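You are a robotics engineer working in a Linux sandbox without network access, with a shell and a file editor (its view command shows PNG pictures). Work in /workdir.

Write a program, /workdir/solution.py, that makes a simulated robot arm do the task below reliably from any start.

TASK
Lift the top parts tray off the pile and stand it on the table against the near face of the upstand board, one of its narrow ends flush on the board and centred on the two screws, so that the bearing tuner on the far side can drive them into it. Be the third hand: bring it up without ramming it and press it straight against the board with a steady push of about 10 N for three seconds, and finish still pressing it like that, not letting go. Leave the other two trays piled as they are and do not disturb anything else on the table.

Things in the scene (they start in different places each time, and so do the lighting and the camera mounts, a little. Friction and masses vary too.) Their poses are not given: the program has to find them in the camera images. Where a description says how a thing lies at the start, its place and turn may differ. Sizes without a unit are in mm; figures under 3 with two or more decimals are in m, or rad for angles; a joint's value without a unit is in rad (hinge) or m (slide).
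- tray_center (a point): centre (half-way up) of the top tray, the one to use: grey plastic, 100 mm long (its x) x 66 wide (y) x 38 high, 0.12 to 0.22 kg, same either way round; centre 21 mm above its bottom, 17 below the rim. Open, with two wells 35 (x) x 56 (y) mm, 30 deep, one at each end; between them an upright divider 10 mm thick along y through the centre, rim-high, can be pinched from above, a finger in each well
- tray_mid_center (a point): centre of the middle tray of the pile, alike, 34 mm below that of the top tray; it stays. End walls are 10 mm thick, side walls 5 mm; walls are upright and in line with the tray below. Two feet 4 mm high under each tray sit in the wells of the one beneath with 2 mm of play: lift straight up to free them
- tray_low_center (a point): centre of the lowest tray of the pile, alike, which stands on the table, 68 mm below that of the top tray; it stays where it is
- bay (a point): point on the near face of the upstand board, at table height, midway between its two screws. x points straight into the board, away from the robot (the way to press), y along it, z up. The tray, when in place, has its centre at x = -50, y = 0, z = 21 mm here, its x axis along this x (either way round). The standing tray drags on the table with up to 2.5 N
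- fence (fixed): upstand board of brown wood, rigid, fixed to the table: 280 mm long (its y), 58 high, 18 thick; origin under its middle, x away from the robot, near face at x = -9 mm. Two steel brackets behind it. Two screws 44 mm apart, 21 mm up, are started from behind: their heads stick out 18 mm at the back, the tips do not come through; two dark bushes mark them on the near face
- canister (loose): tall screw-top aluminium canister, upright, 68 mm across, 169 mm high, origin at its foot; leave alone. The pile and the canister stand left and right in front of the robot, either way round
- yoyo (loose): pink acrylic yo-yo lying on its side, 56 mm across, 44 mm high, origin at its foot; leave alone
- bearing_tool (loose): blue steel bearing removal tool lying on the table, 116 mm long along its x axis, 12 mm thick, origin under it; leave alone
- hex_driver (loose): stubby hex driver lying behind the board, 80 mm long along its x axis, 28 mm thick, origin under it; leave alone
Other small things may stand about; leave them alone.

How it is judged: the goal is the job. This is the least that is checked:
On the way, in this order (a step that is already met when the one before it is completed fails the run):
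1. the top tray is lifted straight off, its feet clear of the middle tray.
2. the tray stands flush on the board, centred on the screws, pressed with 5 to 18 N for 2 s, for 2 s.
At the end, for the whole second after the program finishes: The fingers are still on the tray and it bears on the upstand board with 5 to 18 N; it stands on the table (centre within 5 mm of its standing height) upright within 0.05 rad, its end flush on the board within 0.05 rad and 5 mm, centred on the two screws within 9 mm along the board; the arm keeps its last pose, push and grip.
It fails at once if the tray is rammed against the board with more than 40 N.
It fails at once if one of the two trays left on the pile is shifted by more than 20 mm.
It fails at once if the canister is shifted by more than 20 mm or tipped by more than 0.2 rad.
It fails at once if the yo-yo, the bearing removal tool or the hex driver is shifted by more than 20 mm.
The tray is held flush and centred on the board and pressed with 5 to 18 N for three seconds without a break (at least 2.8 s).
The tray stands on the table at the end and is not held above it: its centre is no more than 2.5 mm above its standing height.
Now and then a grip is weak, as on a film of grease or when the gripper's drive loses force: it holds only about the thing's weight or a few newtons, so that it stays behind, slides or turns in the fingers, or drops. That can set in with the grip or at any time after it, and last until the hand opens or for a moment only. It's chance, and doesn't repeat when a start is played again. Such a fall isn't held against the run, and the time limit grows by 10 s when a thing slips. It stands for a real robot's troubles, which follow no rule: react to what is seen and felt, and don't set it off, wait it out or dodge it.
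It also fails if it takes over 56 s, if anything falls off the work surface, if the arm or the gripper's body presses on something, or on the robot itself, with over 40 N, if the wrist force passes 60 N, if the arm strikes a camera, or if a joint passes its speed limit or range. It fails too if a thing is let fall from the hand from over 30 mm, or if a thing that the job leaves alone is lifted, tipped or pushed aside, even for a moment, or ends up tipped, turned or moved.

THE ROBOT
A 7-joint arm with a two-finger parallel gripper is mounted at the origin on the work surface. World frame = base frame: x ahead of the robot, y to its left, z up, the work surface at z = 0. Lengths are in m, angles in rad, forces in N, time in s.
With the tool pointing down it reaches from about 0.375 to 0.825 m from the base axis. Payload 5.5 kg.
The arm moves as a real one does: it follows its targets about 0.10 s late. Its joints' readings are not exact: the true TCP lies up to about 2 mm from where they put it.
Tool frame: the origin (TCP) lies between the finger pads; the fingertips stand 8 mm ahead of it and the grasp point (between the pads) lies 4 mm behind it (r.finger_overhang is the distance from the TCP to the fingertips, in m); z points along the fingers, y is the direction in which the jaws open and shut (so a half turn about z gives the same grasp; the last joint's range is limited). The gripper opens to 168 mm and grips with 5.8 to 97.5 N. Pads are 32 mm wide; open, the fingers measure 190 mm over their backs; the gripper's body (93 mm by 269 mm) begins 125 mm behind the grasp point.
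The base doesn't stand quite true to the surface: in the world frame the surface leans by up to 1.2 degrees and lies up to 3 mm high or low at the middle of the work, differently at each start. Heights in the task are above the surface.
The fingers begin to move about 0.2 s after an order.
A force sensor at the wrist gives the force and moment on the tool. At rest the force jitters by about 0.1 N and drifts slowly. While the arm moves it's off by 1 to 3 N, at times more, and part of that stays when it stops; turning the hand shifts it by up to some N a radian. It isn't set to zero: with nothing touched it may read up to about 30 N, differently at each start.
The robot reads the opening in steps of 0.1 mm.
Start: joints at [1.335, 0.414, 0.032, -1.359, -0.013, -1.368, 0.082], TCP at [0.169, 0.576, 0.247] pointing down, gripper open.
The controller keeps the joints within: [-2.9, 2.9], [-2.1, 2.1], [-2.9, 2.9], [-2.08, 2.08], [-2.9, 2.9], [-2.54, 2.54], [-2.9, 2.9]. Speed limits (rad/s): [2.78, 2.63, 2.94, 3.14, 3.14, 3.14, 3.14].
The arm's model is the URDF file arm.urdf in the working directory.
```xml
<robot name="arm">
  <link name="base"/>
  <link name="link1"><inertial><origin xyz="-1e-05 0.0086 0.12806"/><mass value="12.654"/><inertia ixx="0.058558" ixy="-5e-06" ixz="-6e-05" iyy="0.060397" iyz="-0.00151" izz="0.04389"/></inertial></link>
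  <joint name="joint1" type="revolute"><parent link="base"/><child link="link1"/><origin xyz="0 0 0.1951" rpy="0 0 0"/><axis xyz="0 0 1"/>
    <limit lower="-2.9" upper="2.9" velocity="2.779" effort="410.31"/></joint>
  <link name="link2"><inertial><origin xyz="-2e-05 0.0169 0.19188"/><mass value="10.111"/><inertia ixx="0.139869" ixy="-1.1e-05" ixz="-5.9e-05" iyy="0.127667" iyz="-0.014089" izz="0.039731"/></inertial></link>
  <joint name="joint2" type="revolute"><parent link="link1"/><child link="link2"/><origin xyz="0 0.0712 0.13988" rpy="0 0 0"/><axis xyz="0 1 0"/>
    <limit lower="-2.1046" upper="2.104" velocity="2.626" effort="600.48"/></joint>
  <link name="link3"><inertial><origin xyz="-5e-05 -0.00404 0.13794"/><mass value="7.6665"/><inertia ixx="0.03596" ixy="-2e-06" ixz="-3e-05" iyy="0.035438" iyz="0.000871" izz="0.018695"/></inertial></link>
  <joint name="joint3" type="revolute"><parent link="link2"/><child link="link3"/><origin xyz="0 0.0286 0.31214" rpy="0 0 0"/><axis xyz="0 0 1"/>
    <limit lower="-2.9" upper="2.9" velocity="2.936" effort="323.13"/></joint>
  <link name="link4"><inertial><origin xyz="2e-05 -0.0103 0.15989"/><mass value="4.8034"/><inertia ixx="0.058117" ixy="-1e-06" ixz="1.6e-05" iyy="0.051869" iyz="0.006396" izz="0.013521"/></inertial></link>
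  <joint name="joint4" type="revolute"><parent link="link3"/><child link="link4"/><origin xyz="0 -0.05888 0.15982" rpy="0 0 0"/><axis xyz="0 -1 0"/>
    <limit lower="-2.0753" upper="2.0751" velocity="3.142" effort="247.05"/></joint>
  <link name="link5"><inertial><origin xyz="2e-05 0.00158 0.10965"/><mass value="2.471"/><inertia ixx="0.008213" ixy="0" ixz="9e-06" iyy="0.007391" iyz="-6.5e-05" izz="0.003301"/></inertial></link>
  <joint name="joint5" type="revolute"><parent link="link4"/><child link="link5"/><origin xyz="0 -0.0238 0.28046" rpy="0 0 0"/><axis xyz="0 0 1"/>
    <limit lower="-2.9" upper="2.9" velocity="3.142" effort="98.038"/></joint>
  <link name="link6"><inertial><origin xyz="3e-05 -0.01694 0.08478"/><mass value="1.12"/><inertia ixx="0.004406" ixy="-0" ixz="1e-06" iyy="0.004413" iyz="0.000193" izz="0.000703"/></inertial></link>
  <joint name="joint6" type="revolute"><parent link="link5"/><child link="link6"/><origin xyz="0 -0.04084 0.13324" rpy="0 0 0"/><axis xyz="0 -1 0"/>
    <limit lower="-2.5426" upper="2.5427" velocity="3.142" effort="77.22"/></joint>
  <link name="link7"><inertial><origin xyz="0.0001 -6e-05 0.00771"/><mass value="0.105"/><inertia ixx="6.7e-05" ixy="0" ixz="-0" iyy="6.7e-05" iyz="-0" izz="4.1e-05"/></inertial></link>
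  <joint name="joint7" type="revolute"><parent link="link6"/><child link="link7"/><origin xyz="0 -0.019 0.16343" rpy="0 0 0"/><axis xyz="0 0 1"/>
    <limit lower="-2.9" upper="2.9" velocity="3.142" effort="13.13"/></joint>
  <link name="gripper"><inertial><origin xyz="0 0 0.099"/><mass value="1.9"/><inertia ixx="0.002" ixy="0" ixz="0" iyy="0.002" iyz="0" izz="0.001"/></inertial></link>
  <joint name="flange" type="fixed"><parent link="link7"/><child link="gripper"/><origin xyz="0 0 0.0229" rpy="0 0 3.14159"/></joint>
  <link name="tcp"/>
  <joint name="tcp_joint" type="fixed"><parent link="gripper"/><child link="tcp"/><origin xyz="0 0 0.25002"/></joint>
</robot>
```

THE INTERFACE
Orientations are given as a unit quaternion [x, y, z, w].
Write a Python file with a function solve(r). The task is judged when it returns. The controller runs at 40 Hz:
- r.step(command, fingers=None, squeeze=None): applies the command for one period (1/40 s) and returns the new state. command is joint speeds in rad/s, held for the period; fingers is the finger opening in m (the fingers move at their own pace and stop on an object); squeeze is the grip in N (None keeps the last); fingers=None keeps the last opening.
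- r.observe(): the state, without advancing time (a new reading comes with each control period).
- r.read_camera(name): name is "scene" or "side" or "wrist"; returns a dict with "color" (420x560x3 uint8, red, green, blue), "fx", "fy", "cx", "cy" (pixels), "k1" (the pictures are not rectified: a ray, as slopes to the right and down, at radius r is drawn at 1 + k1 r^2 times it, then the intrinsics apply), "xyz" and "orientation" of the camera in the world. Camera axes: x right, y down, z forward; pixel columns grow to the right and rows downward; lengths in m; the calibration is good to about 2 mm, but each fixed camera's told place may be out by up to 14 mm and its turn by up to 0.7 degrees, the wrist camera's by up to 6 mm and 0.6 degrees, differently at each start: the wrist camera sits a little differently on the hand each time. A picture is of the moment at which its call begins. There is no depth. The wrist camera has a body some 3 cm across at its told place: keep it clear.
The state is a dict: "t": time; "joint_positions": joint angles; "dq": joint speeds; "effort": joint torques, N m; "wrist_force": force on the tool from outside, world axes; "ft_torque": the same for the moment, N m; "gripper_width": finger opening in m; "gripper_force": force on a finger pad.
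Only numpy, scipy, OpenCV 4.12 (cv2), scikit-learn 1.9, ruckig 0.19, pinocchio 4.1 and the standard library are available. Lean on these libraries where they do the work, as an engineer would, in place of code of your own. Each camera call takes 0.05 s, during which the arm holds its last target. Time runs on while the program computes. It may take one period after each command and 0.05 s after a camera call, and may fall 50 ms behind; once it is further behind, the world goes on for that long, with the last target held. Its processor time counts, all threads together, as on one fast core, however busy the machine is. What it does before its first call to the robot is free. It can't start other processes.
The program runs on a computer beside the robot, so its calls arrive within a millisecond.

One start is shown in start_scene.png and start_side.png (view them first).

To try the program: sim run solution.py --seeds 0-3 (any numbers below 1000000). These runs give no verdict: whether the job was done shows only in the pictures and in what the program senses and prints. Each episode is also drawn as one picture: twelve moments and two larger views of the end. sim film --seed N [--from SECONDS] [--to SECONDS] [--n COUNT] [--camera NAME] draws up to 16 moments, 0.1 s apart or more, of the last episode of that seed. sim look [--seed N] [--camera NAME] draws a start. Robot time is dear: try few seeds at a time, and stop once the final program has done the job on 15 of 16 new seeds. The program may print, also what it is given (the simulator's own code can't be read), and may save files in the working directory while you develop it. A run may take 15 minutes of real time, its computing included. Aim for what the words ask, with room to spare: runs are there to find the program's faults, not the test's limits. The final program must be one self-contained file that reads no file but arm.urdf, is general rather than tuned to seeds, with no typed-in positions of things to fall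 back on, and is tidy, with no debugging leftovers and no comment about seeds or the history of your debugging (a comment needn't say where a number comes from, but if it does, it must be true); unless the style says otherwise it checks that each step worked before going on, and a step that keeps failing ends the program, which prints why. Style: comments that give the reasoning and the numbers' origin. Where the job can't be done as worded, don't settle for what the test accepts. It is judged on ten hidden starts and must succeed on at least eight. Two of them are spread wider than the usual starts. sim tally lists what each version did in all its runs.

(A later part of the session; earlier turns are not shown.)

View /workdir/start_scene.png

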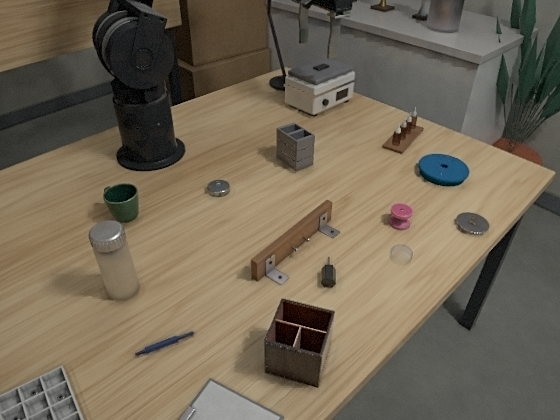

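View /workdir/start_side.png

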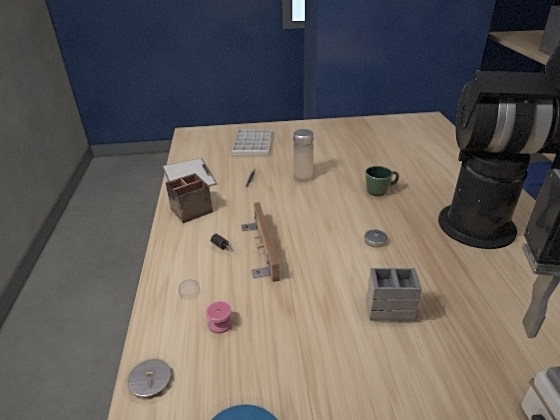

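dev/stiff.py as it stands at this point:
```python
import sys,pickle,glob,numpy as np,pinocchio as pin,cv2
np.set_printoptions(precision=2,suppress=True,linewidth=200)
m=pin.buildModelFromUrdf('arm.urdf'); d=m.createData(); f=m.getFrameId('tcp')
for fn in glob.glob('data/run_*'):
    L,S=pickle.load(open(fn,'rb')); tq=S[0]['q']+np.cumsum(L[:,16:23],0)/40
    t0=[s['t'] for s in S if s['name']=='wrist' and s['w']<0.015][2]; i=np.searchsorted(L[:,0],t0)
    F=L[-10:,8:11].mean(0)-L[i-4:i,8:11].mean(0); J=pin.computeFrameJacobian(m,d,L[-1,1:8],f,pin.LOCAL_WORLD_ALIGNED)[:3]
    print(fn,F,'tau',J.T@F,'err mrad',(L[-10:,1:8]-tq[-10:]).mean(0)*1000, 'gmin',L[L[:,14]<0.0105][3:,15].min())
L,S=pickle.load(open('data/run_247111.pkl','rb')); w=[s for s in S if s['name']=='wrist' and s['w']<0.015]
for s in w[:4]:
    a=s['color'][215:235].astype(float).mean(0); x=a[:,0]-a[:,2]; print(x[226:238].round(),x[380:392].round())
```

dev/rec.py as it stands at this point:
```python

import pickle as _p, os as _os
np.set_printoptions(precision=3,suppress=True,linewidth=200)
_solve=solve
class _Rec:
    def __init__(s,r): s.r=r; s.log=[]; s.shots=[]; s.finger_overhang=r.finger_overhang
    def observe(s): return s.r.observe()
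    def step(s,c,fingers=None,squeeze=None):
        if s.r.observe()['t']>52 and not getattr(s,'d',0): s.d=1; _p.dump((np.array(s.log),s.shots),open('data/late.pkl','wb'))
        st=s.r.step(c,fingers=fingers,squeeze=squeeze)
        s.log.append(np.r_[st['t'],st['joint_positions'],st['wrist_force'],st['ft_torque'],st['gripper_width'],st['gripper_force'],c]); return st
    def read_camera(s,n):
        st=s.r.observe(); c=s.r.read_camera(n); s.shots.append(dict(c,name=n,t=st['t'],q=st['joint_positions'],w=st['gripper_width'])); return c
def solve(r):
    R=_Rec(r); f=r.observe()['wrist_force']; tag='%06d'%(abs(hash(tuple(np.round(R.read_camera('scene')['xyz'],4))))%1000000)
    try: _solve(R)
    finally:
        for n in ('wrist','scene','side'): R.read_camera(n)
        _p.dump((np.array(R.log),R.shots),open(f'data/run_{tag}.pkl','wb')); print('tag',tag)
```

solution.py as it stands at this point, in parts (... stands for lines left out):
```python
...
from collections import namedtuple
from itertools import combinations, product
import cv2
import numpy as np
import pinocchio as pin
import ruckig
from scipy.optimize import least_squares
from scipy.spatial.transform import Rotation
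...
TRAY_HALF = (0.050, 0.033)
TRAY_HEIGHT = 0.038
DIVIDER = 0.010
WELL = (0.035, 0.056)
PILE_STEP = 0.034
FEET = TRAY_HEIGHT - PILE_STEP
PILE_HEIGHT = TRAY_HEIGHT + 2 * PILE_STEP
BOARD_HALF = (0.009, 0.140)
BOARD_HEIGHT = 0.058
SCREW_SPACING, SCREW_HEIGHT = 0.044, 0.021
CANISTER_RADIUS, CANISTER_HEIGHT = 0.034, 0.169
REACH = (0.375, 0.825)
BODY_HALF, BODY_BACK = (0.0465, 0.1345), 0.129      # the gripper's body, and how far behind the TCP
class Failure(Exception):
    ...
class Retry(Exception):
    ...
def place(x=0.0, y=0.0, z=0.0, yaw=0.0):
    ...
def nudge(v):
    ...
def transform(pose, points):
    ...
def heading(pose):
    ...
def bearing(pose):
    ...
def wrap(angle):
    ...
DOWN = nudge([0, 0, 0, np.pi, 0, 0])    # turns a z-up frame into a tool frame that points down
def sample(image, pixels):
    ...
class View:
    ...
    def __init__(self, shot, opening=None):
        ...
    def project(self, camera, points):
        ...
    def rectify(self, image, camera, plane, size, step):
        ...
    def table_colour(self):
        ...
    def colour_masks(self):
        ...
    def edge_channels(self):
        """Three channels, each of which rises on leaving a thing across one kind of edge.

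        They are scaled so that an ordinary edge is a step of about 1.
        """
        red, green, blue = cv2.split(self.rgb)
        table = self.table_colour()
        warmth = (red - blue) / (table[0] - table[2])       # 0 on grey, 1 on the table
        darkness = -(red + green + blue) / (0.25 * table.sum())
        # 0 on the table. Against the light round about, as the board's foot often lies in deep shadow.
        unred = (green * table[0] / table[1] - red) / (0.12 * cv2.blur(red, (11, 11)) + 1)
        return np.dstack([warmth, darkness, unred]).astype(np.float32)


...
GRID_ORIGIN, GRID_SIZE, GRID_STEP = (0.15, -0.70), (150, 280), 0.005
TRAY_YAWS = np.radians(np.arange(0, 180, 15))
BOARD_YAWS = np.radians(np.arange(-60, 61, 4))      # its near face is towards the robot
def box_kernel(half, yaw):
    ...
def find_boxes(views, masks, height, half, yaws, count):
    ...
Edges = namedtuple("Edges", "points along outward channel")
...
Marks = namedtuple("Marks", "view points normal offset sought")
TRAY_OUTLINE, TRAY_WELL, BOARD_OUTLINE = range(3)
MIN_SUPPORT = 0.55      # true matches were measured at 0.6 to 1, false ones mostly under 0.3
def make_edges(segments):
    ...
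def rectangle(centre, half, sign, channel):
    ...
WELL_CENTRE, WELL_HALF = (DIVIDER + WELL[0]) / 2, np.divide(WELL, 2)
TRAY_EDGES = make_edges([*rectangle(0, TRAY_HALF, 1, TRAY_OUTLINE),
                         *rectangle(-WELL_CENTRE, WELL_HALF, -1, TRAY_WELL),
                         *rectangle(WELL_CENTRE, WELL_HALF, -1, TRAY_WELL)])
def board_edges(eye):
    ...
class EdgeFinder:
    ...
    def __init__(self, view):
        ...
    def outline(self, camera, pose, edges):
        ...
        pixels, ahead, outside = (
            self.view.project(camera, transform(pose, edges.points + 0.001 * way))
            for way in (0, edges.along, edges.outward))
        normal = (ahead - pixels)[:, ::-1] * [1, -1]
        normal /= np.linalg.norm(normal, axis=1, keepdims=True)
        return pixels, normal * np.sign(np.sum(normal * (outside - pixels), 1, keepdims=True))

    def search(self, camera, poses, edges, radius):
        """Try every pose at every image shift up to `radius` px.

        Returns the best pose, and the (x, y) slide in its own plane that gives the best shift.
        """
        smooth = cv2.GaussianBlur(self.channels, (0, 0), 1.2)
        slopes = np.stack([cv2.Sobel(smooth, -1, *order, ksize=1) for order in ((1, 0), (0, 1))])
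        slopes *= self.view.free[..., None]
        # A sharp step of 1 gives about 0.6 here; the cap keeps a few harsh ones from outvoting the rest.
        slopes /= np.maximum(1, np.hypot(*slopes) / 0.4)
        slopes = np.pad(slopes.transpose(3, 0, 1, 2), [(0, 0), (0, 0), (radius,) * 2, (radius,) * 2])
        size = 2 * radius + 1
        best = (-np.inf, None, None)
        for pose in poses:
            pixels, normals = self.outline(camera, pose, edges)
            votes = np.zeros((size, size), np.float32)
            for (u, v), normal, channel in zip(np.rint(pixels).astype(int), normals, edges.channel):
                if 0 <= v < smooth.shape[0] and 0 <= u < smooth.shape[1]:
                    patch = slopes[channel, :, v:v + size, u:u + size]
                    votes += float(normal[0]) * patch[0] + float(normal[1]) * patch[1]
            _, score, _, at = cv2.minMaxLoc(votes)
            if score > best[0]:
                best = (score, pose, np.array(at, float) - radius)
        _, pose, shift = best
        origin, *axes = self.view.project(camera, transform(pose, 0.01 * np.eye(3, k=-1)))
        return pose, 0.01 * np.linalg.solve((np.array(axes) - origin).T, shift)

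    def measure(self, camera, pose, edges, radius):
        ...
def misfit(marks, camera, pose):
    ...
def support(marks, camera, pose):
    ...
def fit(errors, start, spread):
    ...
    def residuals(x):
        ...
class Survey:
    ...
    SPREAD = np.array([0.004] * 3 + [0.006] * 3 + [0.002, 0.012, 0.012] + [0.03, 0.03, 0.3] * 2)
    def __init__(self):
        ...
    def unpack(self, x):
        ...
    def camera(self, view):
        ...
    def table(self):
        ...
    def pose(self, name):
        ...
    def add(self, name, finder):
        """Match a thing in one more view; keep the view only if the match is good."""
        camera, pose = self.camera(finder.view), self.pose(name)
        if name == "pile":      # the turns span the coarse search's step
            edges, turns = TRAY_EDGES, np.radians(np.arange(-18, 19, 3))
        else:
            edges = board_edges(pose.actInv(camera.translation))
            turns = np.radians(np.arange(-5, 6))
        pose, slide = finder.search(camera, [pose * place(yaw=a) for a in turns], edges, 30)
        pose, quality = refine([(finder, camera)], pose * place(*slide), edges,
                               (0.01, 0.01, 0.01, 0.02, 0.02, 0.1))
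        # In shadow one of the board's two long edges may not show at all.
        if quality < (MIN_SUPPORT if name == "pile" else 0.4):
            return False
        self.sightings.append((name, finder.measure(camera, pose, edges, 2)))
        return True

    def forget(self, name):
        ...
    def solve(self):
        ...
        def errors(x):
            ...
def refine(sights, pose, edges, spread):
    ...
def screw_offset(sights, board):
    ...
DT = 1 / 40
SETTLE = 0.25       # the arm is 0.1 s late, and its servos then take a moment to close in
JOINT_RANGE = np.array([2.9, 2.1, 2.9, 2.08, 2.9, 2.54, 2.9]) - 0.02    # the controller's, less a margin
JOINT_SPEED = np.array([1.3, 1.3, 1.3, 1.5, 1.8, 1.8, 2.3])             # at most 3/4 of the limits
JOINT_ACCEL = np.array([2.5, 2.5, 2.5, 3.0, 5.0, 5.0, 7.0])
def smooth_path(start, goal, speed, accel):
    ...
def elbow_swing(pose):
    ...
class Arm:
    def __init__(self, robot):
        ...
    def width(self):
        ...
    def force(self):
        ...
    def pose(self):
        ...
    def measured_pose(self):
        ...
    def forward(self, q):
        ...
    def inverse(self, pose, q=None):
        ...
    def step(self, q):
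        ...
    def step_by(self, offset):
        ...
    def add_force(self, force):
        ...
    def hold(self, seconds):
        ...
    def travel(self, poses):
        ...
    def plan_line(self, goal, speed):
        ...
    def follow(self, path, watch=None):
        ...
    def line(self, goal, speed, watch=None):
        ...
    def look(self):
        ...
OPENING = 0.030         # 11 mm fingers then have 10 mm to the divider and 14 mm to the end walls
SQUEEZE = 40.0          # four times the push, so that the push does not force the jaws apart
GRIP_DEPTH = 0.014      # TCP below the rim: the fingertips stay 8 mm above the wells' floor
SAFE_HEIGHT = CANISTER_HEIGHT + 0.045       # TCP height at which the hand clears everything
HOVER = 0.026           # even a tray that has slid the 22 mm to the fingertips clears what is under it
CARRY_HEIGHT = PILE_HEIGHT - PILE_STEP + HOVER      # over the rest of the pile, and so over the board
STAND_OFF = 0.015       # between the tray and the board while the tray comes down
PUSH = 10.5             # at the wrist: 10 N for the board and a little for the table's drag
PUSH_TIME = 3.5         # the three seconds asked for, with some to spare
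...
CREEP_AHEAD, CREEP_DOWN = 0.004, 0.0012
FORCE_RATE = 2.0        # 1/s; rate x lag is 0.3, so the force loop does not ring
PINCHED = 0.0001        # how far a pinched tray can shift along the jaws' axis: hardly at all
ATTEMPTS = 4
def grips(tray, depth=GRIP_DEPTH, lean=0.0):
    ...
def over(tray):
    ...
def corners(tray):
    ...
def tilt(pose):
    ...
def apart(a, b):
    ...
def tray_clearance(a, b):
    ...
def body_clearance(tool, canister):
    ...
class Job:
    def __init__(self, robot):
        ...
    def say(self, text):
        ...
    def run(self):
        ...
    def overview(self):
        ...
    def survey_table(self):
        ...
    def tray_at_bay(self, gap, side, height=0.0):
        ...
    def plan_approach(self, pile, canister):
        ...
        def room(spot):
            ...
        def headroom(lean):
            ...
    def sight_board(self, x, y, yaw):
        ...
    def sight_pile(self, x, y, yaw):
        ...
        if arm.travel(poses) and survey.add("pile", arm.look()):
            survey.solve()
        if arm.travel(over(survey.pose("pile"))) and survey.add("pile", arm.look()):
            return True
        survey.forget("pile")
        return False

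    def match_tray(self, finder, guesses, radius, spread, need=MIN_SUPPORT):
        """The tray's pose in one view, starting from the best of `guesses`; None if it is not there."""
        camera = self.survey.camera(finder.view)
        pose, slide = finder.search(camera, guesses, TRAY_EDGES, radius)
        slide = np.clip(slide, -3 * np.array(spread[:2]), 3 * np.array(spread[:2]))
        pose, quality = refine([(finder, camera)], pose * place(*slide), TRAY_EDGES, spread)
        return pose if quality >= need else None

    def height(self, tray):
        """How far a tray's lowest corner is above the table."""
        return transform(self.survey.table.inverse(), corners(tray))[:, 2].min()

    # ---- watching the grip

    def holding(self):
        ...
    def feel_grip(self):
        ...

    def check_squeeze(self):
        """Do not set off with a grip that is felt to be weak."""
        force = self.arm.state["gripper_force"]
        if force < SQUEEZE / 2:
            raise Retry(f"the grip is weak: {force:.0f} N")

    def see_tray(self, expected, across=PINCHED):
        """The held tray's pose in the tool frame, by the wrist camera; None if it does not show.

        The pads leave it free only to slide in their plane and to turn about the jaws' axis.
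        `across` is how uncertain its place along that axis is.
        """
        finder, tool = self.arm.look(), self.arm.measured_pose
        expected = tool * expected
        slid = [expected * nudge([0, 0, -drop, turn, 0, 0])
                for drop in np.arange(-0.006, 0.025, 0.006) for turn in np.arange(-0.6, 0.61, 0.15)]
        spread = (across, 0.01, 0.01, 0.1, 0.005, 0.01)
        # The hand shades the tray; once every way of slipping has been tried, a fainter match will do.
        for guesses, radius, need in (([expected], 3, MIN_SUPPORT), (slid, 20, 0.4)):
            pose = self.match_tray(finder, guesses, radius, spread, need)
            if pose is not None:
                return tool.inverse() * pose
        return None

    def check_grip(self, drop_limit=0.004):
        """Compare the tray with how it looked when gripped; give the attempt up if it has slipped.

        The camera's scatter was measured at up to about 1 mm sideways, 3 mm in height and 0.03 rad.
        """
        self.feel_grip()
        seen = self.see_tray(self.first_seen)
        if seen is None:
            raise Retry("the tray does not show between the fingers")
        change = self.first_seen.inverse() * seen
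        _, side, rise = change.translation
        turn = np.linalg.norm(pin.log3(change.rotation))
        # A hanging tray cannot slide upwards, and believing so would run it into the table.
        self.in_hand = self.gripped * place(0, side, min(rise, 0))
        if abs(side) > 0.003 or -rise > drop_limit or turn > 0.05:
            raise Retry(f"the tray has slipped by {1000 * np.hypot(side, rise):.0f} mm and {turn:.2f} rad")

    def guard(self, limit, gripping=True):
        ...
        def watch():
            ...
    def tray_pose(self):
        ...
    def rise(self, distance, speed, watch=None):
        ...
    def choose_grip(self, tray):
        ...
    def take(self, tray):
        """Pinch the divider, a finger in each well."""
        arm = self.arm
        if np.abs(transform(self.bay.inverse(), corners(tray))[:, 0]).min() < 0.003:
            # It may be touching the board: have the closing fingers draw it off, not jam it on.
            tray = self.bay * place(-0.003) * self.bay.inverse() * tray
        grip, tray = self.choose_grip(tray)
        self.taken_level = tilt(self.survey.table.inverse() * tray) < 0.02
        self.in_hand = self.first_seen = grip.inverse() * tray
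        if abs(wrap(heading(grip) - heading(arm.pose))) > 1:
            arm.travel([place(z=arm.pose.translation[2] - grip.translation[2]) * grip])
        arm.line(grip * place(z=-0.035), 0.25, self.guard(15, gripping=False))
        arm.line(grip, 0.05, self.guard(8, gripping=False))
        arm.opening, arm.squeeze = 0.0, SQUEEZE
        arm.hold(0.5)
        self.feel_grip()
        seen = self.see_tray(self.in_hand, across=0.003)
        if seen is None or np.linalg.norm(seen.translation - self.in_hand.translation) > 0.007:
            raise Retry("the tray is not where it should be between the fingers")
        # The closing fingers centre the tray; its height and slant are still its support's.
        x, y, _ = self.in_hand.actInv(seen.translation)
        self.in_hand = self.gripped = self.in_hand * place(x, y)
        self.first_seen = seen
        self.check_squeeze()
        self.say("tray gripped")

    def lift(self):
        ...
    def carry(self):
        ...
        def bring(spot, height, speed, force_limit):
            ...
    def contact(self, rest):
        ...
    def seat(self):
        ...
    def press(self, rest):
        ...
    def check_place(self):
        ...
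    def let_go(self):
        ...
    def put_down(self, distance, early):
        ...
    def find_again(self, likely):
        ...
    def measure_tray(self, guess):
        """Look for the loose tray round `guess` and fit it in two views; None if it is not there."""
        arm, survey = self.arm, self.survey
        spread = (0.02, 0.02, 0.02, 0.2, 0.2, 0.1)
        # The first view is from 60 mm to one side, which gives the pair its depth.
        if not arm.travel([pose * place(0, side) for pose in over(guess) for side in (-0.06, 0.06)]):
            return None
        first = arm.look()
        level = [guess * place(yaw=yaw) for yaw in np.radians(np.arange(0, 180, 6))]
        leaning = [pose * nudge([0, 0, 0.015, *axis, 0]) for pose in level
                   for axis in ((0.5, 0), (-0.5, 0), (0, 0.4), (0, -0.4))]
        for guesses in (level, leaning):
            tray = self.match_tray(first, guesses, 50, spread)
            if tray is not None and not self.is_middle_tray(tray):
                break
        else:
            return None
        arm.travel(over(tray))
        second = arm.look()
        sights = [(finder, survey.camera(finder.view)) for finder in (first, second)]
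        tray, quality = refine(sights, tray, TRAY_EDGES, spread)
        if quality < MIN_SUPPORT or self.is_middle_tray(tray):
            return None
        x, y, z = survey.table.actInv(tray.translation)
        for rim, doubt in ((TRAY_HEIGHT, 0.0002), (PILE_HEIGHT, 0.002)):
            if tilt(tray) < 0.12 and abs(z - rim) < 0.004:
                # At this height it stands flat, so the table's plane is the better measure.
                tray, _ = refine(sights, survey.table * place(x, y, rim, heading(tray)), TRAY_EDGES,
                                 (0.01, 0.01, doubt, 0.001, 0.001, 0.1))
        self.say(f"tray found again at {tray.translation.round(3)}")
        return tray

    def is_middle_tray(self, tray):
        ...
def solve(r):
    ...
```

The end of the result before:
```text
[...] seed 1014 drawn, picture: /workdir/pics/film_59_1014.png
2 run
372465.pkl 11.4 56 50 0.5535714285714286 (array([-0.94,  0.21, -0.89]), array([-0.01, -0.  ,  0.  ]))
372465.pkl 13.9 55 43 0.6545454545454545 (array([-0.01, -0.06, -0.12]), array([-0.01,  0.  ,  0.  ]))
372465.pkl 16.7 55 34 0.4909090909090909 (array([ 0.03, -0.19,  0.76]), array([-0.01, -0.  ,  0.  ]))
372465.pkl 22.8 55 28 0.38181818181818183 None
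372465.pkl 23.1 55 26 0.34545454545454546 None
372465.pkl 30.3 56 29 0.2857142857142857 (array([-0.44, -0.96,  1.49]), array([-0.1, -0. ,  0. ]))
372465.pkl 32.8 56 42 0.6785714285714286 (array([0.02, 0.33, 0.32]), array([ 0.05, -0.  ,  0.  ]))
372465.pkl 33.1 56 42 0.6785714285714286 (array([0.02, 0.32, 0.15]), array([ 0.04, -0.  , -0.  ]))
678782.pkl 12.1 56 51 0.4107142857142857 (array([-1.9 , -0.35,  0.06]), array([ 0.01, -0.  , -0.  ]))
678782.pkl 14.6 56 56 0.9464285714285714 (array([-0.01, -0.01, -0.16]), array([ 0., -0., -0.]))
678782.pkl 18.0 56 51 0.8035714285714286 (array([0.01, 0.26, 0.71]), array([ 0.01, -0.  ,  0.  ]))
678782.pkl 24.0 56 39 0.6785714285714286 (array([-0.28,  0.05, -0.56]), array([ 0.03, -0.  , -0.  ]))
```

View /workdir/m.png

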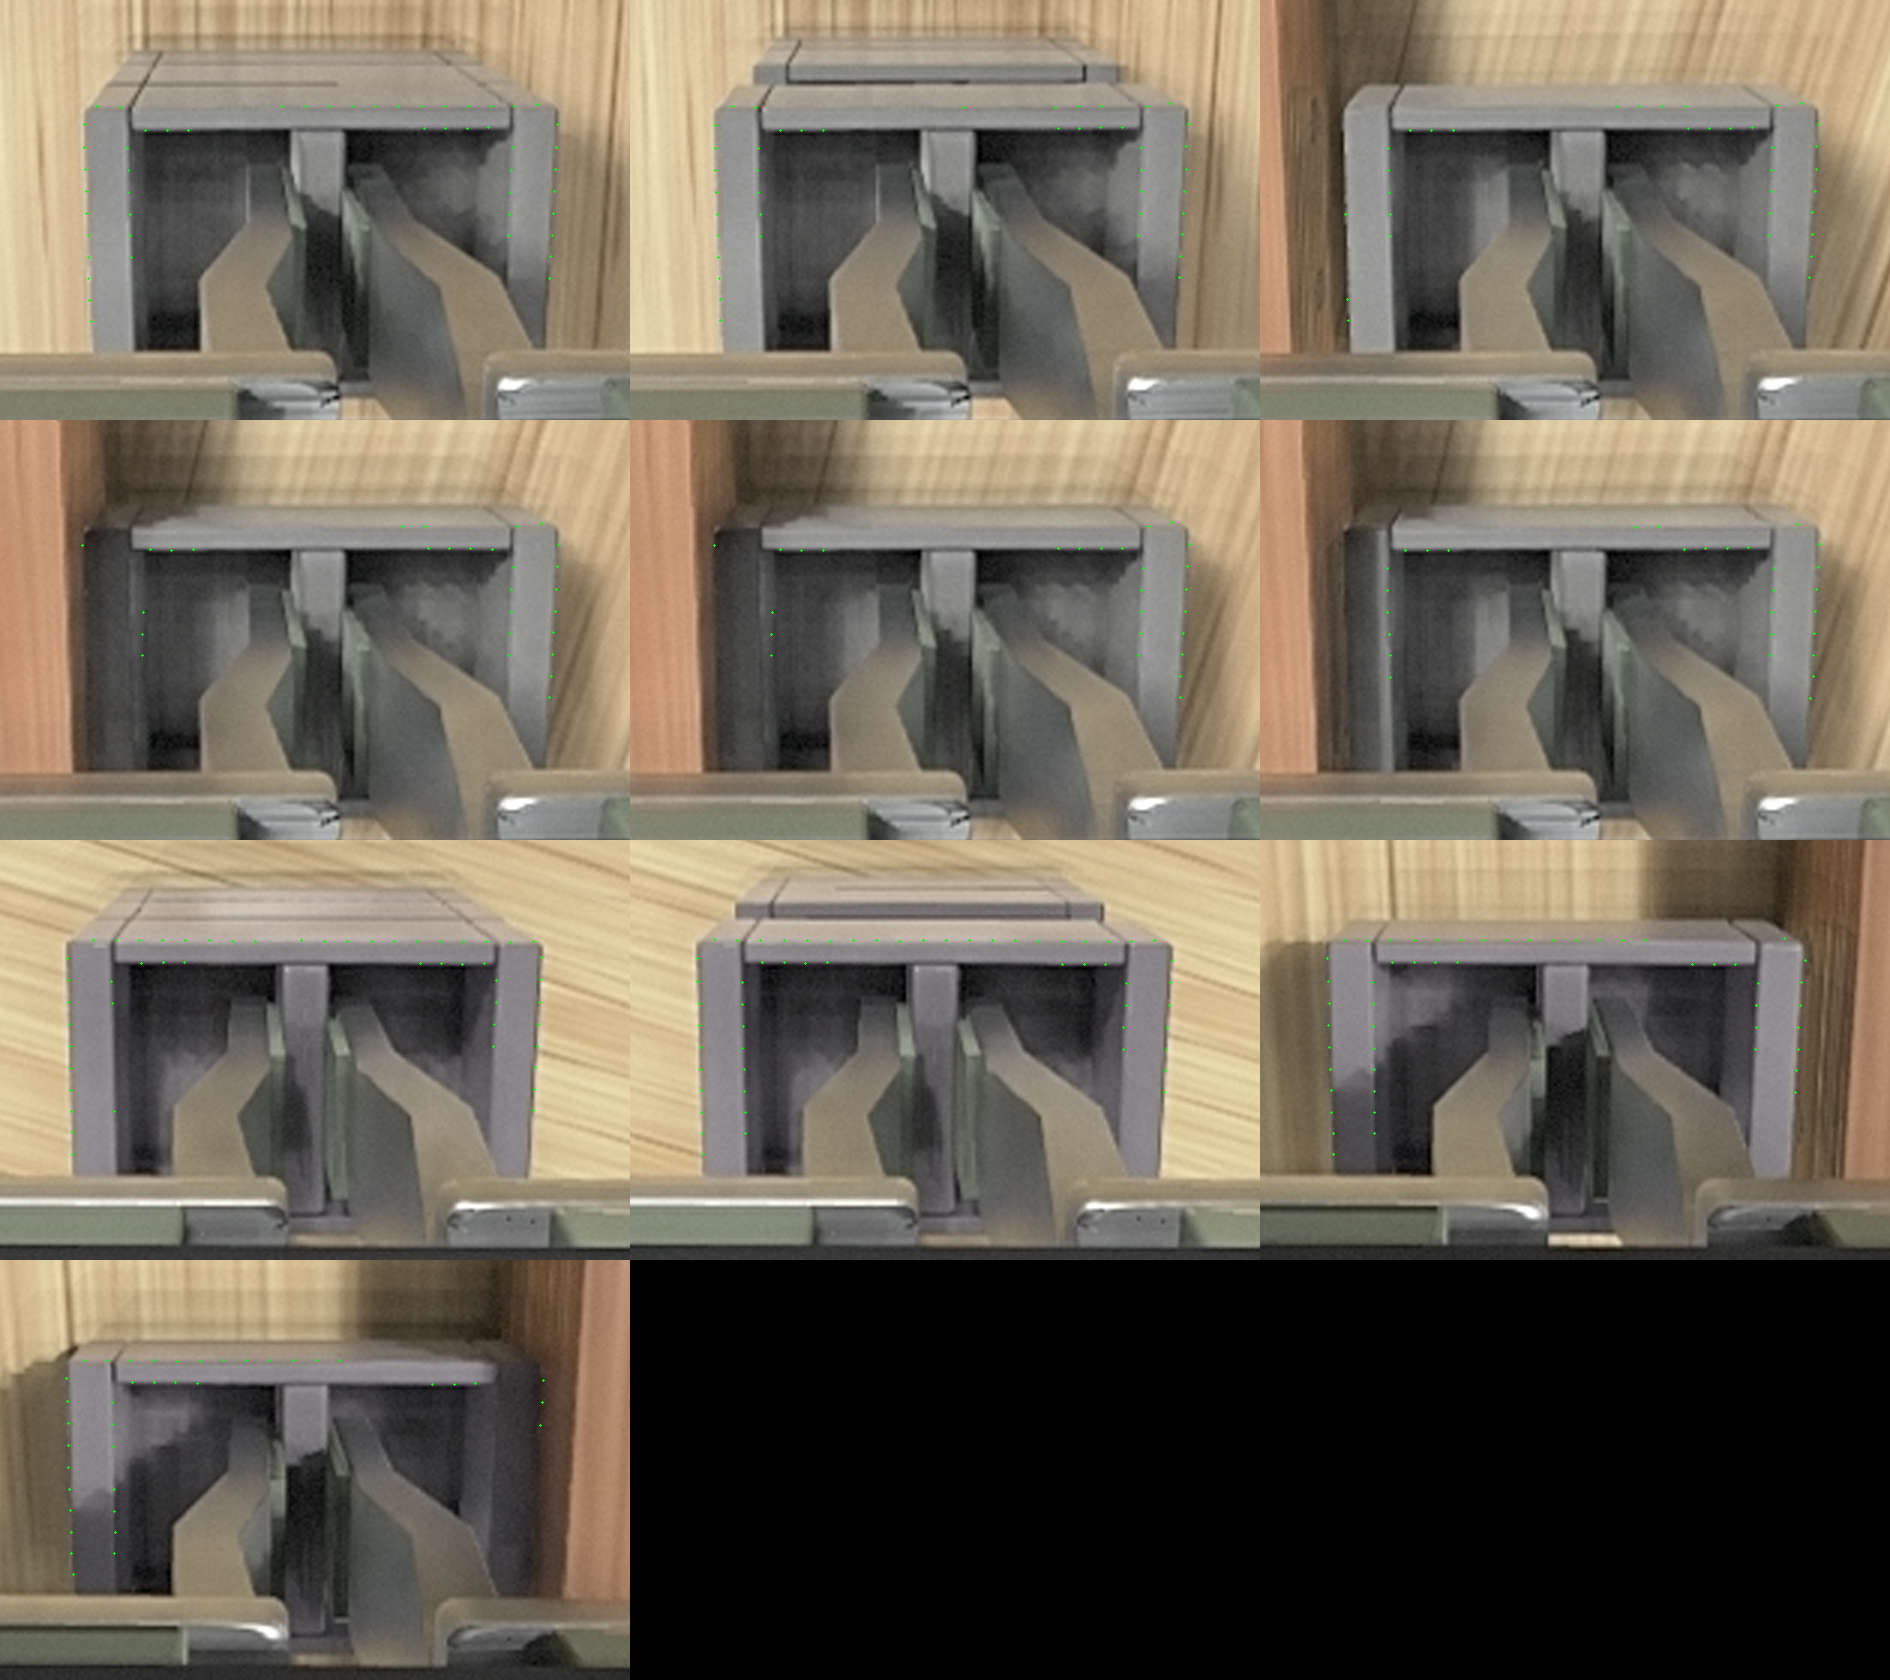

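```bash
cd /workdir; cp solution.py dev/v1.py; python3 - <<'E'
s=open('solution.py').read()
def rep(a,b):
    global s
    assert s.count(a)==1,(s.count(a),a); s=s.replace(a,b)
def between(a,b,new):
    global s
    i=s.index(a); j=s.index(b,i); s=s[:i]+new+s[j:]
between("        warmth = (red - blue)","        return np.dstack([warmth",'''        # The colours are taken against the light round about, as the board casts deep shadows.
        light = cv2.blur(red, (11, 11)) / table[0] + 0.04
        warmth = (red - blue) / (table[0] - table[2]) / light                   # 0 on grey
        unred = (green * table[0] / table[1] - red) / (0.12 * table[0]) / light     # 0 on the table
        darkness = -(red + green + blue) / (0.25 * table.sum())
''')
between("    def search(","        smooth =",'''    def search(self, camera, poses, edges, reach):
        """Try every pose at every image shift up to `reach` px (sideways, up and down).

        Returns the best pose, and the (x, y) slide in its own plane that gives the best shift.
        """
''')
rep("(radius,) * 2, (radius,) * 2])\n        size = 2 * radius + 1\n","(reach[1],) * 2, (reach[0],) * 2])\n        width, height = 2 * np.array(reach) + 1\n")
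rep("np.zeros((size, size), np.float32)","np.zeros((height, width), np.float32)")
rep("v:v + size, u:u + size","v:v + height, u:u + width")
rep("np.array(at, float) - radius","np.array(at, float) - reach")
rep("for a in turns], edges, 30)","for a in turns], edges, (30, 30))")
between("    def match_tray(","    def height(",'''    def match_tray(self, finder, guesses, reach, spread):
        """The tray's (pose, support) in one view, starting from the best of `guesses`."""
        camera = self.survey.camera(finder.view)
        pose, slide = finder.search(camera, guesses, TRAY_EDGES, reach)
        slide = np.clip(slide, -3 * np.array(spread[:2]), 3 * np.array(spread[:2]))
        return refine([(finder, camera)], pose * place(*slide), TRAY_EDGES, spread)

''')
between("    def see_tray(","    def check_grip(",'''    def see_tray(self, expected, first=False):
        """The held tray's pose in the tool frame, by the wrist camera; None if it does not show."""
        finder, tool = self.arm.look(), self.arm.measured_pose
        expected = tool * expected
        if first:   # it still stands on its support, but the fingers may have shifted it
            sideways, spread = 5, (0.003, 0.005, 0.003, 0.01, 0.005, 0.01)
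        else:       # the pads let it only slide in their plane and turn about the jaws' axis
            sideways, spread = 0, (0.0001, 0.01, 0.01, 0.05, 0.005, 0.01)
        pose, quality = self.match_tray(finder, [expected], (sideways, 3), spread)
        if quality < 0.7:
            # Either it has slipped or it is in shadow: believe a slip only if that fits clearly better.
            slid = [expected * nudge([0, 0, -drop, turn, 0, 0])
                    for drop in np.arange(-0.006, 0.025, 0.003) for turn in np.arange(-0.6, 0.61, 0.15)]
            other, other_quality = self.match_tray(finder, slid, (sideways, 20), spread)
            if other_quality > quality + 0.1:
                pose, quality = other, other_quality
        return tool.inverse() * pose if quality >= 0.3 else None

''')
rep("self.see_tray(self.in_hand, across=0.003)","self.see_tray(self.in_hand, first=True)")
between("PINCHED =","ATTEMPTS","")
rep('''            tray = self.match_tray(first, guesses, 50, spread)
            if tray is not None and not''','''            tray, quality = self.match_tray(first, guesses, (50, 50), spread)
            if quality >= MIN_SUPPORT and not''')
open('solution.py','w').write(s)
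E
cat > dev/t5.py <<'E'
exec(open('solution.py').read())
import pickle,glob,time
np.set_printoptions(precision=2,suppress=True,linewidth=200)
class R:
    def observe(s): return {'joint_positions':np.zeros(7),'t':0}
for f in sorted(glob.glob('data/run_*')+glob.glob('data/old/*'))+['data/late.pkl']:
    L,S=pickle.load(open(f,'rb')); j=Job(R())
    # redo the survey from the recorded views
    S=S[1:]; vs=[View(s,s['w'] if s['name']=='wrist' else None) for s in S[:7]]; g,b=zip(*[v.colour_masks() for v in vs[:3]])
    B=find_boxes(vs[:3],b,.0435,BOARD_HALF,BOARD_YAWS,1)[0]; P=find_boxes(vs[:3],g,PILE_HEIGHT,TRAY_HALF,TRAY_YAWS,1)[0]
    sv=j.survey; sv.guess={'board':place(*B[:2],0,B[2]),'pile':place(*P[:2],PILE_HEIGHT,P[2])}
    ok=[sv.add(n,EdgeFinder(v)) for n,v in zip(['board','board','pile','pile'],vs[3:])]; e=sv.solve()
    print(f,ok,round(e,2),sv.pose('pile').translation*1000,sv.x[:9]*1000)
    nominal=grips(place())[0].inverse(); ref=None; prev=1
    for s in S:
        if s['name']!='wrist': continue
        if abs(s['w']-.01)>.002: ref=None; continue
        j.arm.state={'joint_positions':s['q']}; F=EdgeFinder(View(s,s['w'])); j.arm.look=lambda:F
        if ref is None: ref=j.see_tray(nominal,True); print('   ref',nominal.actInv(ref.translation)*1000); continue
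        out=[]; t=time.time()
        for v in ([0,0,0,0,0,0],[0,0,.005,0,0,0],[0,0,.012,0,0,0],[0,.005,0,0,0,0],[0,0,.008,.2,0,0]):
            e=ref*nudge(v); r=j.see_tray(e)
            out.append('None' if r is None else '%5.1f %5.1f %5.2f'%(*(e.actInv(r.translation)[1:]*1000),pin.log3(e.rotation.T@r.rotation)[0]))
        print('  %5.1f'%s['t'],' | '.join(out),'%.2f'%((time.time()-t)/5))
E
python3 dev/t5.py
```

```text
data/old/run_244774.pkl [True, True, True, True] 0.3 [ 545.34 -161.61  106.82] [-2.13 -1.93 -1.52  3.05  4.06  1.11  2.09  9.63  5.13]
   ref [ 1.13 -0.67 -2.06]
   12.6  -0.1  -0.4  0.00 |  -0.1  -5.4  0.00 |   0.7  -8.4  0.00 |  -5.1  -0.5 -0.00 |   0.5  -7.3 -0.00 0.06
   14.9   0.1   0.3  0.00 |   0.1  -4.6  0.00 |   0.8  -8.2  0.01 |  -4.9   0.4  0.00 |   0.8  -6.2 -0.01 0.04
   20.6  -0.1  -0.5  0.00 |  -0.1  -5.5  0.00 |   0.5  -9.3  0.01 |  -5.0  -0.5  0.00 |   0.3  -7.6 -0.01 0.04
   23.7  -0.1  -0.6  0.00 |  -0.0  -5.4 -0.00 |   0.6  -9.1  0.01 |  -5.1  -0.7 -0.00 |   0.5  -7.4 -0.01 0.05
data/old/run_247111.pkl [True, True, True, True] 0.22 [ 453.24 -201.64  102.31] [-2.09 -3.04 -6.03 -0.12 -3.58 -2.37 -0.64  8.71 -8.85]
   ref [-0.56 -0.38 -0.46]
   14.0   0.0  -2.7  0.00 |   0.0  -7.7  0.00 |   3.0 -13.9  0.28 |  -3.9  -2.9  0.14 |   0.3  -9.2  0.00 0.05
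   16.8   0.4  -1.4  0.00 |   0.4  -6.2  0.00 |   0.5 -12.7  0.00 |  -3.5  -1.3  0.14 |   0.3  -9.0 -0.02 0.03
   25.5   0.4  -1.5  0.00 |   0.5  -6.3  0.00 |   0.8 -11.9  0.01 |  -3.6  -1.7  0.14 |   0.3  -9.2 -0.01 0.03
   26.1   0.4  -1.6  0.00 |   0.4  -6.6  0.00 |   0.5 -13.4  0.01 |  -3.5  -1.8  0.14 |   0.5  -8.9 -0.01 0.03
data/old/run_487410.pkl [True, True, True, True] 0.3 [369.65 203.83 107.41] [-2.1   3.83 -4.14 -3.35 -2.07  0.94  0.08  3.25  2.9 ]
   ref [-0.    0.54 -1.25]
   14.1  -0.1  -0.1 -0.01 |  -0.1  -5.0 -0.01 |   0.6  -7.6 -0.00 |  -2.6  -0.9  0.28 |   0.5  -6.3 -0.01 0.11
   16.8   0.1   0.6  0.00 |   0.1  -4.2  0.00 |   0.7  -7.1 -0.01 |  -3.9   1.1  0.14 |   0.4  -6.3 -0.01 0.03
   24.2   0.2   1.3 -0.00 |   0.2  -3.6 -0.00 |   0.7  -7.2 -0.01 |  -4.0   6.8 -0.29 |   0.6  -5.9 -0.02 0.03
   24.8   0.2   1.1 -0.00 |   0.2  -3.9 -0.00 |   0.7  -7.3 -0.01 |  -4.1   6.4 -0.28 |   0.6  -5.9 -0.02 0.03
data/old/run_682276.pkl [True, True, True, True] 0.29 [ 461.53 -346.65  107.96] [ 2.34 -0.37 -2.93  4.22  2.35  0.33 -0.1   1.38 18.21]
   ref [-0.06 -1.25 -1.37]
   12.8   0.0  -0.1  0.00 |   0.0  -5.2  0.00 |   0.4 -10.1  0.01 |  -5.1   2.1 -0.14 |   0.2  -7.9 -0.01 0.03
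   16.4   0.3   1.0  0.00 |   0.3  -3.9  0.00 |   0.6  -9.2  0.01 |  -2.1   0.2  0.28 |   0.5  -7.1 -0.01 0.03
   22.3   0.1   0.1  0.00 |   0.1  -5.0  0.00 |   0.1 -11.8  0.00 |  -2.5  -2.2  0.28 |   0.0  -8.3 -0.01 0.03
   25.5   0.2   0.1  0.00 |   0.1  -4.9  0.00 |   0.2 -11.8  0.00 |  -2.5  -2.0  0.28 |   0.1  -8.1 -0.01 0.03
data/old/run_749084.pkl [True, True, True, True] 0.3 [ 521.82 -301.96  109.87] [-0.32  2.94 -6.39  1.58 -0.13 -0.99  2.06 -1.14 18.57]
   ref [ 0.98 -0.25 -1.86]
   14.1   0.0  -0.3  0.01 |   0.0  -5.1  0.00 |   0.1 -11.5 -0.00 |  -5.0  -0.2  0.01 |   0.2  -7.4 -0.01 0.09
   17.0   0.2   0.3  0.01 |   0.8  -1.0  0.00 |   0.9  -7.2 -0.00 |  -3.6   0.9  0.15 |   0.9  -6.1 -0.00 0.05
   24.9   0.1  -0.2  0.01 |   0.1  -5.0  0.00 |   0.1 -11.8  0.01 |  -4.1  -1.1  0.14 |   0.2  -8.0 -0.00 0.03
   25.5   0.1  -0.3  0.01 |   0.1  -5.1  0.01 |   0.1 -11.8  0.00 |  -4.9  -0.3  0.01 |   0.2  -8.1  0.00 0.03
data/run_372465.pkl [True, True, True, True] 0.25 [492.85 271.55 100.89] [-0.85 -1.79 -1.68  1.47  2.98  0.89 -1.99 -9.06 -6.29]
   ref [ 1.21 -0.17 -0.76]
   13.9  -0.0  -0.1  0.01 |   0.0  -5.0  0.01 |   0.0 -11.9  0.01 |  -4.2  -0.7  0.12 |   0.1  -7.9 -0.01 0.03
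   16.7   0.2   1.6  0.00 |   0.3  -3.0 -0.00 |   1.2 -11.2  0.14 |   0.0   1.6  0.01 |   0.9  -6.3 -0.00 0.05
   22.8  -0.0   0.0 -0.00 |  -0.1  -4.9 -0.00 |  -0.0 -11.8 -0.00 |  -5.1  -0.1 -0.00 |  -1.6  -6.9 -0.28 0.05
   23.1  -0.1  -0.1 -0.00 |  -0.0  -5.0 -0.00 |  -0.1 -11.9 -0.00 |  -0.4  -0.1 -0.00 |  -1.6  -8.3 -0.16 0.05
   ref [ 1.29 -0.03  0.24]
   32.8   1.4   0.8  0.15 |   0.3  -3.0  0.00 |   1.4 -11.2  0.15 |   0.1   1.8  0.00 |   1.3  -5.3 -0.00 0.09
   33.1   0.3   1.6  0.00 |   0.4  -2.6 -0.01 |   1.2  -5.5  0.00 |   0.1   2.2 -0.00 |   1.4  -4.9 -0.01 0.07
   34.0   0.1   0.4  0.00 |   0.1  -4.5 -0.00 |   0.2 -11.3  0.00 |  -0.1   0.6  0.00 |   0.3  -7.5 -0.01 0.01
data/run_678782.pkl [True, True, True, True] 0.25 [ 377.76 -372.15  101.23] [ 0.61 -0.95 -2.2  -2.74 -0.25  0.37 -2.17  9.96  4.92]
   ref [-1.92 -0.72 -0.  ]
   14.6   0.0  -0.1  0.00 |   0.0  -4.9  0.00 |   0.3 -10.9  0.01 |  -5.0  -0.1 -0.00 |   0.3  -7.6 -0.01 0.03
   18.0   0.6   2.1  0.01 |   0.6  -2.8  0.00 |   0.6  -9.6  0.00 |  -3.7   0.8  0.13 |   0.5  -7.0 -0.02 0.03
   24.0   0.3   1.0  0.00 |   0.3  -3.9  0.00 |   0.3 -10.9 -0.00 |  -4.7   0.8  0.00 |   0.4  -7.4 -0.02 0.01
   27.8   0.3   0.8 -0.00 |   0.3  -4.1 -0.00 |   0.3 -10.9 -0.00 |  -4.8   2.5 -0.13 |   0.3  -7.7 -0.02 0.03
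data/late.pkl [True, True, True, True] 0.31 [373.49 319.47 110.83] [-0.64  2.19  1.35 -1.89 -2.99 -1.15  0.7  15.   -2.97]
   ref [-0.83  0.62 -0.69]
   14.2   0.0   0.0 -0.00 |   0.0  -4.9 -0.00 |   1.2 -11.1  0.15 |  -5.0  -0.1 -0.00 |   0.7  -6.2 -0.00 0.05
   ref [-0.78 -0.25 -1.66]
   29.3  -0.1  -0.4 -0.00 |  -0.1  -5.2 -0.01 |  -0.1 -12.4 -0.00 |  -5.1  -0.3 -0.01 |  -1.6  -8.3 -0.16 0.10
   32.6  -0.2   0.7 -0.00 |  -0.2  -4.2 -0.01 |   0.1  -9.4  0.00 |  -4.4  -0.5  0.13 |   0.2  -6.9 -0.00 0.05
   32.9  -0.2   0.4 -0.00 |  -0.2  -4.3 -0.00 |   0.7 -12.0  0.13 |  -4.5  -0.4  0.12 |   0.2  -6.9 -0.00 0.05
   ref [-0.63  0.23  1.07]
   44.8   0.0  -0.2 -0.00 |   0.0  -5.1 -0.00 |   0.0 -12.1 -0.00 |  -0.6  -0.3 -0.01 |   0.2  -7.7 -0.01 0.01
   46.2   0.1   0.1 -0.00 |   0.1  -4.8 -0.00 |   0.1 -11.8 -0.00 |  -4.3  -1.3  0.12 |  -1.4  -8.3 -0.16 0.05
```

```bash
cd /workdir; python3 - <<'E'
s=open('solution.py').read(); v=open('dev/v1.py').read()
def rep(a,b):
    global s
    assert s.count(a)==1,(s.count(a),a); s=s.replace(a,b)
i=s.index("        # The colours are taken against"); j=s.index("        return np.dstack([warmth")
s=s[:i]+v[v.index("        warmth = (red - blue)"):v.index("        return np.dstack([warmth")]+s[j:]
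rep("for turn in np.arange(-0.6, 0.61, 0.15)]","for turn in (-0.6, -0.3, 0, 0.3, 0.6)]")
rep("def check_grip(self, drop_limit=0.004):","def check_grip(self, drop_limit=0.003):")
rep("        The camera's scatter was measured at up to about 1 mm sideways, 3 mm in height and 0.03 rad.\n",
"        The camera's scatter was measured at up to about 1.5 mm sideways and downwards and 3.5 mm\n        upwards. It shows only large turns; but the tray hangs balanced, so it slides before it turns.\n")
rep("turn > 0.05:","turn > 0.2:")
rep("return tool.inverse() * pose if quality >= 0.3 else None","# With one end in the board's shadow, little more than a third of the edges may show.\n        return tool.inverse() * pose if quality >= 0.25 else None")
open('solution.py','w').write(s)
E
python3 dev/t5.py
```

```text
data/old/run_244774.pkl [True, True, True, True] 0.27 [ 545.4  -161.6   107.11] [-2.11 -2.19 -1.12  2.67  4.02  1.01  1.86  6.76  6.32]
   ref [ 1.08 -0.39 -1.73]
   12.6  -0.1  -0.5  0.00 |  -0.0  -5.3  0.00 |   0.5  -9.7  0.01 |  -5.0  -0.4  0.00 |   0.3  -7.7 -0.01 0.03
   14.9   0.1   0.0  0.00 |   0.1  -4.8  0.00 |   0.6  -8.9  0.01 |  -5.0  -0.2  0.00 |   0.4  -7.3 -0.01 0.03
   20.6  -0.1  -0.3  0.00 |  -0.1  -5.2  0.00 |   0.0 -11.9  0.00 |  -5.1  -0.4  0.00 |   0.0  -8.1 -0.01 0.03
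   23.7  -0.0  -0.3  0.00 |  -0.0  -5.3  0.00 |   0.1 -11.6  0.00 |  -5.1  -0.4  0.00 |   0.3  -7.5 -0.01 0.03
data/old/run_247111.pkl [True, True, True, True] 0.19 [ 453.24 -201.56  102.59] [-1.83 -3.56 -4.77 -0.62 -4.06 -2.29 -1.53  4.28 -6.93]
   ref [-0.44  0.06 -0.73]
   14.0   0.0  -2.8 -0.00 |   0.0  -7.7  0.00 |   2.8 -14.7  0.27 |  -2.2  -2.6  0.27 |   0.0  -9.7 -0.01 0.04
   16.8   0.1  -2.3  0.00 |   0.2  -7.2  0.00 |   0.6 -11.8  0.00 |   0.6  -2.2  0.01 |   0.2  -9.4 -0.01 0.03
   25.5   0.4  -1.3  0.00 |   0.4  -6.2  0.00 |   3.1 -13.3  0.27 |   0.7  -1.0  0.01 |  -0.1  -9.9 -0.02 0.05
   26.1   0.4  -1.4  0.00 |   0.4  -6.3  0.00 |   3.2 -13.4  0.28 |   0.8  -1.1  0.01 |  -0.1 -10.0 -0.02 0.06
data/old/run_487410.pkl [True, True, True, True] 0.27 [369.65 203.8  108.25] [-2.12  3.9  -4.1  -3.18 -2.02  0.95  0.13  5.02  4.72]
   ref [ 0.02  0.64 -0.56]
   14.1  -0.1  -0.1 -0.00 |  -0.1  -4.9 -0.01 |   0.4  -8.6 -0.01 |   1.5   0.1 -0.00 |   0.0  -7.3 -0.01 0.07
   16.8   0.1   0.4  0.00 |   0.1  -4.5  0.00 |   0.6  -7.8 -0.01 |  -4.1   6.3 -0.28 |   0.4  -6.5 -0.02 0.03
   24.2   0.2   1.2 -0.00 |   0.2  -3.5 -0.00 |   0.7  -7.5 -0.01 |  -4.1   6.2 -0.28 |   0.5  -6.2 -0.02 0.03
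   24.8   0.2   1.1 -0.00 |   0.2  -3.8 -0.00 |   0.7  -7.7 -0.01 |  -4.2   5.8 -0.28 |   0.5  -6.1 -0.02 0.03
data/old/run_682276.pkl [True, True, True, True] 0.25 [ 461.59 -346.64  108.25] [ 2.38 -0.51 -2.06  4.35  2.31  0.23 -0.52 -0.72 18.08]
   ref [-0.13 -0.98 -1.23]
   12.8   0.0  -0.2  0.00 |   0.0  -5.1  0.00 |   0.5  -9.3 -0.00 |  -5.0  -0.3  0.00 |   0.1  -8.1 -0.01 0.02
   16.4   0.1   0.2  0.01 |   0.1  -4.6  0.00 |   0.2 -11.0  0.01 |  -2.4  -0.8  0.28 |   0.1  -7.8 -0.01 0.02
   22.3  -0.1  -0.3  0.00 |  -0.0  -5.2  0.00 |   0.0 -11.9  0.00 |  -2.6  -2.2  0.28 |  -0.0  -8.3 -0.01 0.04
   25.5  -0.1  -0.2  0.00 |  -0.0  -5.0  0.00 |  -0.0 -11.9  0.00 |  -2.6  -2.0  0.28 |  -0.1  -8.3 -0.01 0.04
data/old/run_749084.pkl [True, True, True, True] 0.27 [ 521.87 -301.89  110.16] [-0.45  2.92 -6.12  1.64  0.14 -1.09  1.92 -2.48 18.86]
   ref [ 0.84 -0.07 -1.21]
   14.1  -0.0  -0.3  0.01 |   0.0  -5.2  0.01 |   0.0 -12.0  0.00 |  -5.0  -0.2  0.01 |   0.2  -7.4 -0.01 0.03
   17.0   0.3   0.4  0.01 |   0.3  -4.2  0.01 |   0.8  -7.9 -0.00 |  -4.7   0.3  0.01 |   0.9  -6.4  0.00 0.03
   24.9   0.1   0.2  0.00 |   0.1  -4.8  0.00 |   0.2 -11.7  0.00 |  -4.8   0.1  0.00 |   0.2  -7.8 -0.01 0.03
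   25.5   0.2   0.2  0.01 |   0.2  -4.6  0.00 |   0.2 -11.5 -0.00 |  -4.8   0.2  0.00 |   0.1  -7.9 -0.01 0.03
data/run_372465.pkl [True, True, True, True] 0.22 [493.02 271.51 101.25] [-1.05 -1.62 -1.26  1.99  3.26  1.58 -2.41 -6.2  -6.19]
   ref [ 0.95 -0.24 -0.68]
   13.9   0.1  -0.1  0.01 |   0.1  -5.0  0.01 |   0.1 -12.0  0.01 |   9.2   0.4  0.01 |   0.1  -8.1 -0.01 0.05
   16.7   0.2   0.8  0.01 |   0.2  -4.3  0.01 |   0.2 -11.2  0.01 |  -0.0   0.9  0.00 |   0.4  -7.2 -0.01 0.07
   22.8   0.1   0.4  0.00 |   0.2  -4.5  0.00 |   0.1 -11.6  0.00 |  -0.3   0.3  0.00 |  -1.2  -6.2 -0.28 0.07
   23.1   0.2   0.3  0.00 |   0.2  -4.7  0.00 |   0.2 -11.7  0.00 |  -0.3   0.2  0.00 |  -1.2  -6.4 -0.28 0.07
   ref [0.52 0.32 1.76]
   32.8   0.1   0.5  0.00 |   0.1  -4.5  0.00 |   0.1 -11.4 -0.00 |  -0.2   0.5  0.01 |  -0.3  -8.2 -0.03 0.03
   33.1   0.1   0.3  0.00 |   0.1  -4.6  0.00 |   0.1 -11.5  0.00 |  -0.2   0.5  0.01 |  -0.3  -8.4 -0.03 0.03
   34.0  -0.0   0.0  0.00 |   0.0  -5.0  0.01 |   0.0 -11.7  0.00 |  -0.3   0.0  0.01 |  -0.2  -8.6 -0.01 0.07
data/run_678782.pkl [True, True, True, True] 0.22 [ 377.94 -372.06  101.5 ] [ 0.59 -1.26 -1.47 -3.02 -0.24  0.48 -2.66  8.28  5.53]
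   ref [-1.94 -0.39 -0.02]
   14.6   0.1   0.1  0.00 |   0.1  -4.9  0.00 |   0.1 -11.6  0.00 |  -0.5   0.1  0.00 |   0.1  -7.8 -0.01 0.03
   18.0   0.3   0.9  0.00 |   0.3  -4.0  0.00 |   0.3 -10.8  0.00 |  -4.7   0.8  0.01 |   0.3  -7.5 -0.01 0.01
   24.0   0.1   0.5  0.00 |   0.1  -4.4  0.00 |   0.2 -11.3 -0.00 |  -1.8   0.6 -0.00 |   0.0  -8.0 -0.02 0.04
   27.8   0.1   0.5  0.00 |   0.1  -4.4  0.00 |   0.2 -11.2  0.00 |  -1.6   0.7  0.00 |  -0.0  -8.1 -0.02 0.04
data/late.pkl [True, True, True, True] 0.27 [373.6  319.59 111.34] [-0.79  2.19  2.01 -1.61 -2.75 -0.67  0.46 17.48 -3.17]
   ref [-1.    0.67 -0.62]
   14.2  -0.0  -0.0 -0.00 |  -0.0  -5.0  0.00 |   0.6  -8.1  0.00 |  -5.0  -0.1 -0.00 |   0.4  -6.9 -0.01 0.04
   ref [-0.97 -0.19 -1.52]
   29.3  -0.1  -0.2 -0.00 |  -0.1  -5.2 -0.00 |  -0.1 -12.2 -0.00 |  -5.1  -0.3 -0.01 |   0.0  -7.4 -0.02 0.07
   32.6  -0.2   0.3 -0.01 |  -0.2  -4.5 -0.01 |   0.1 -10.1  0.00 |  -5.2   0.3 -0.01 |  -0.0  -7.4 -0.01 0.03
   32.9  -0.2   0.3 -0.00 |  -0.2  -4.7 -0.00 |   0.1 -10.3  0.01 |  -5.2   0.2 -0.00 |   0.2  -7.1 -0.01 0.03
   ref [-0.89  0.3   0.74]
   44.8   0.0  -0.1 -0.00 |   0.0  -5.0 -0.00 |   0.1 -11.9  0.00 |  -0.6  -0.2 -0.01 |   0.0  -7.9 -0.01 0.01
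   46.2   0.1   0.1 -0.00 |   0.1  -4.7 -0.00 |   0.1 -11.6 -0.00 |  -4.9   0.1  0.00 |   0.2  -7.5 -0.01 0.04
```

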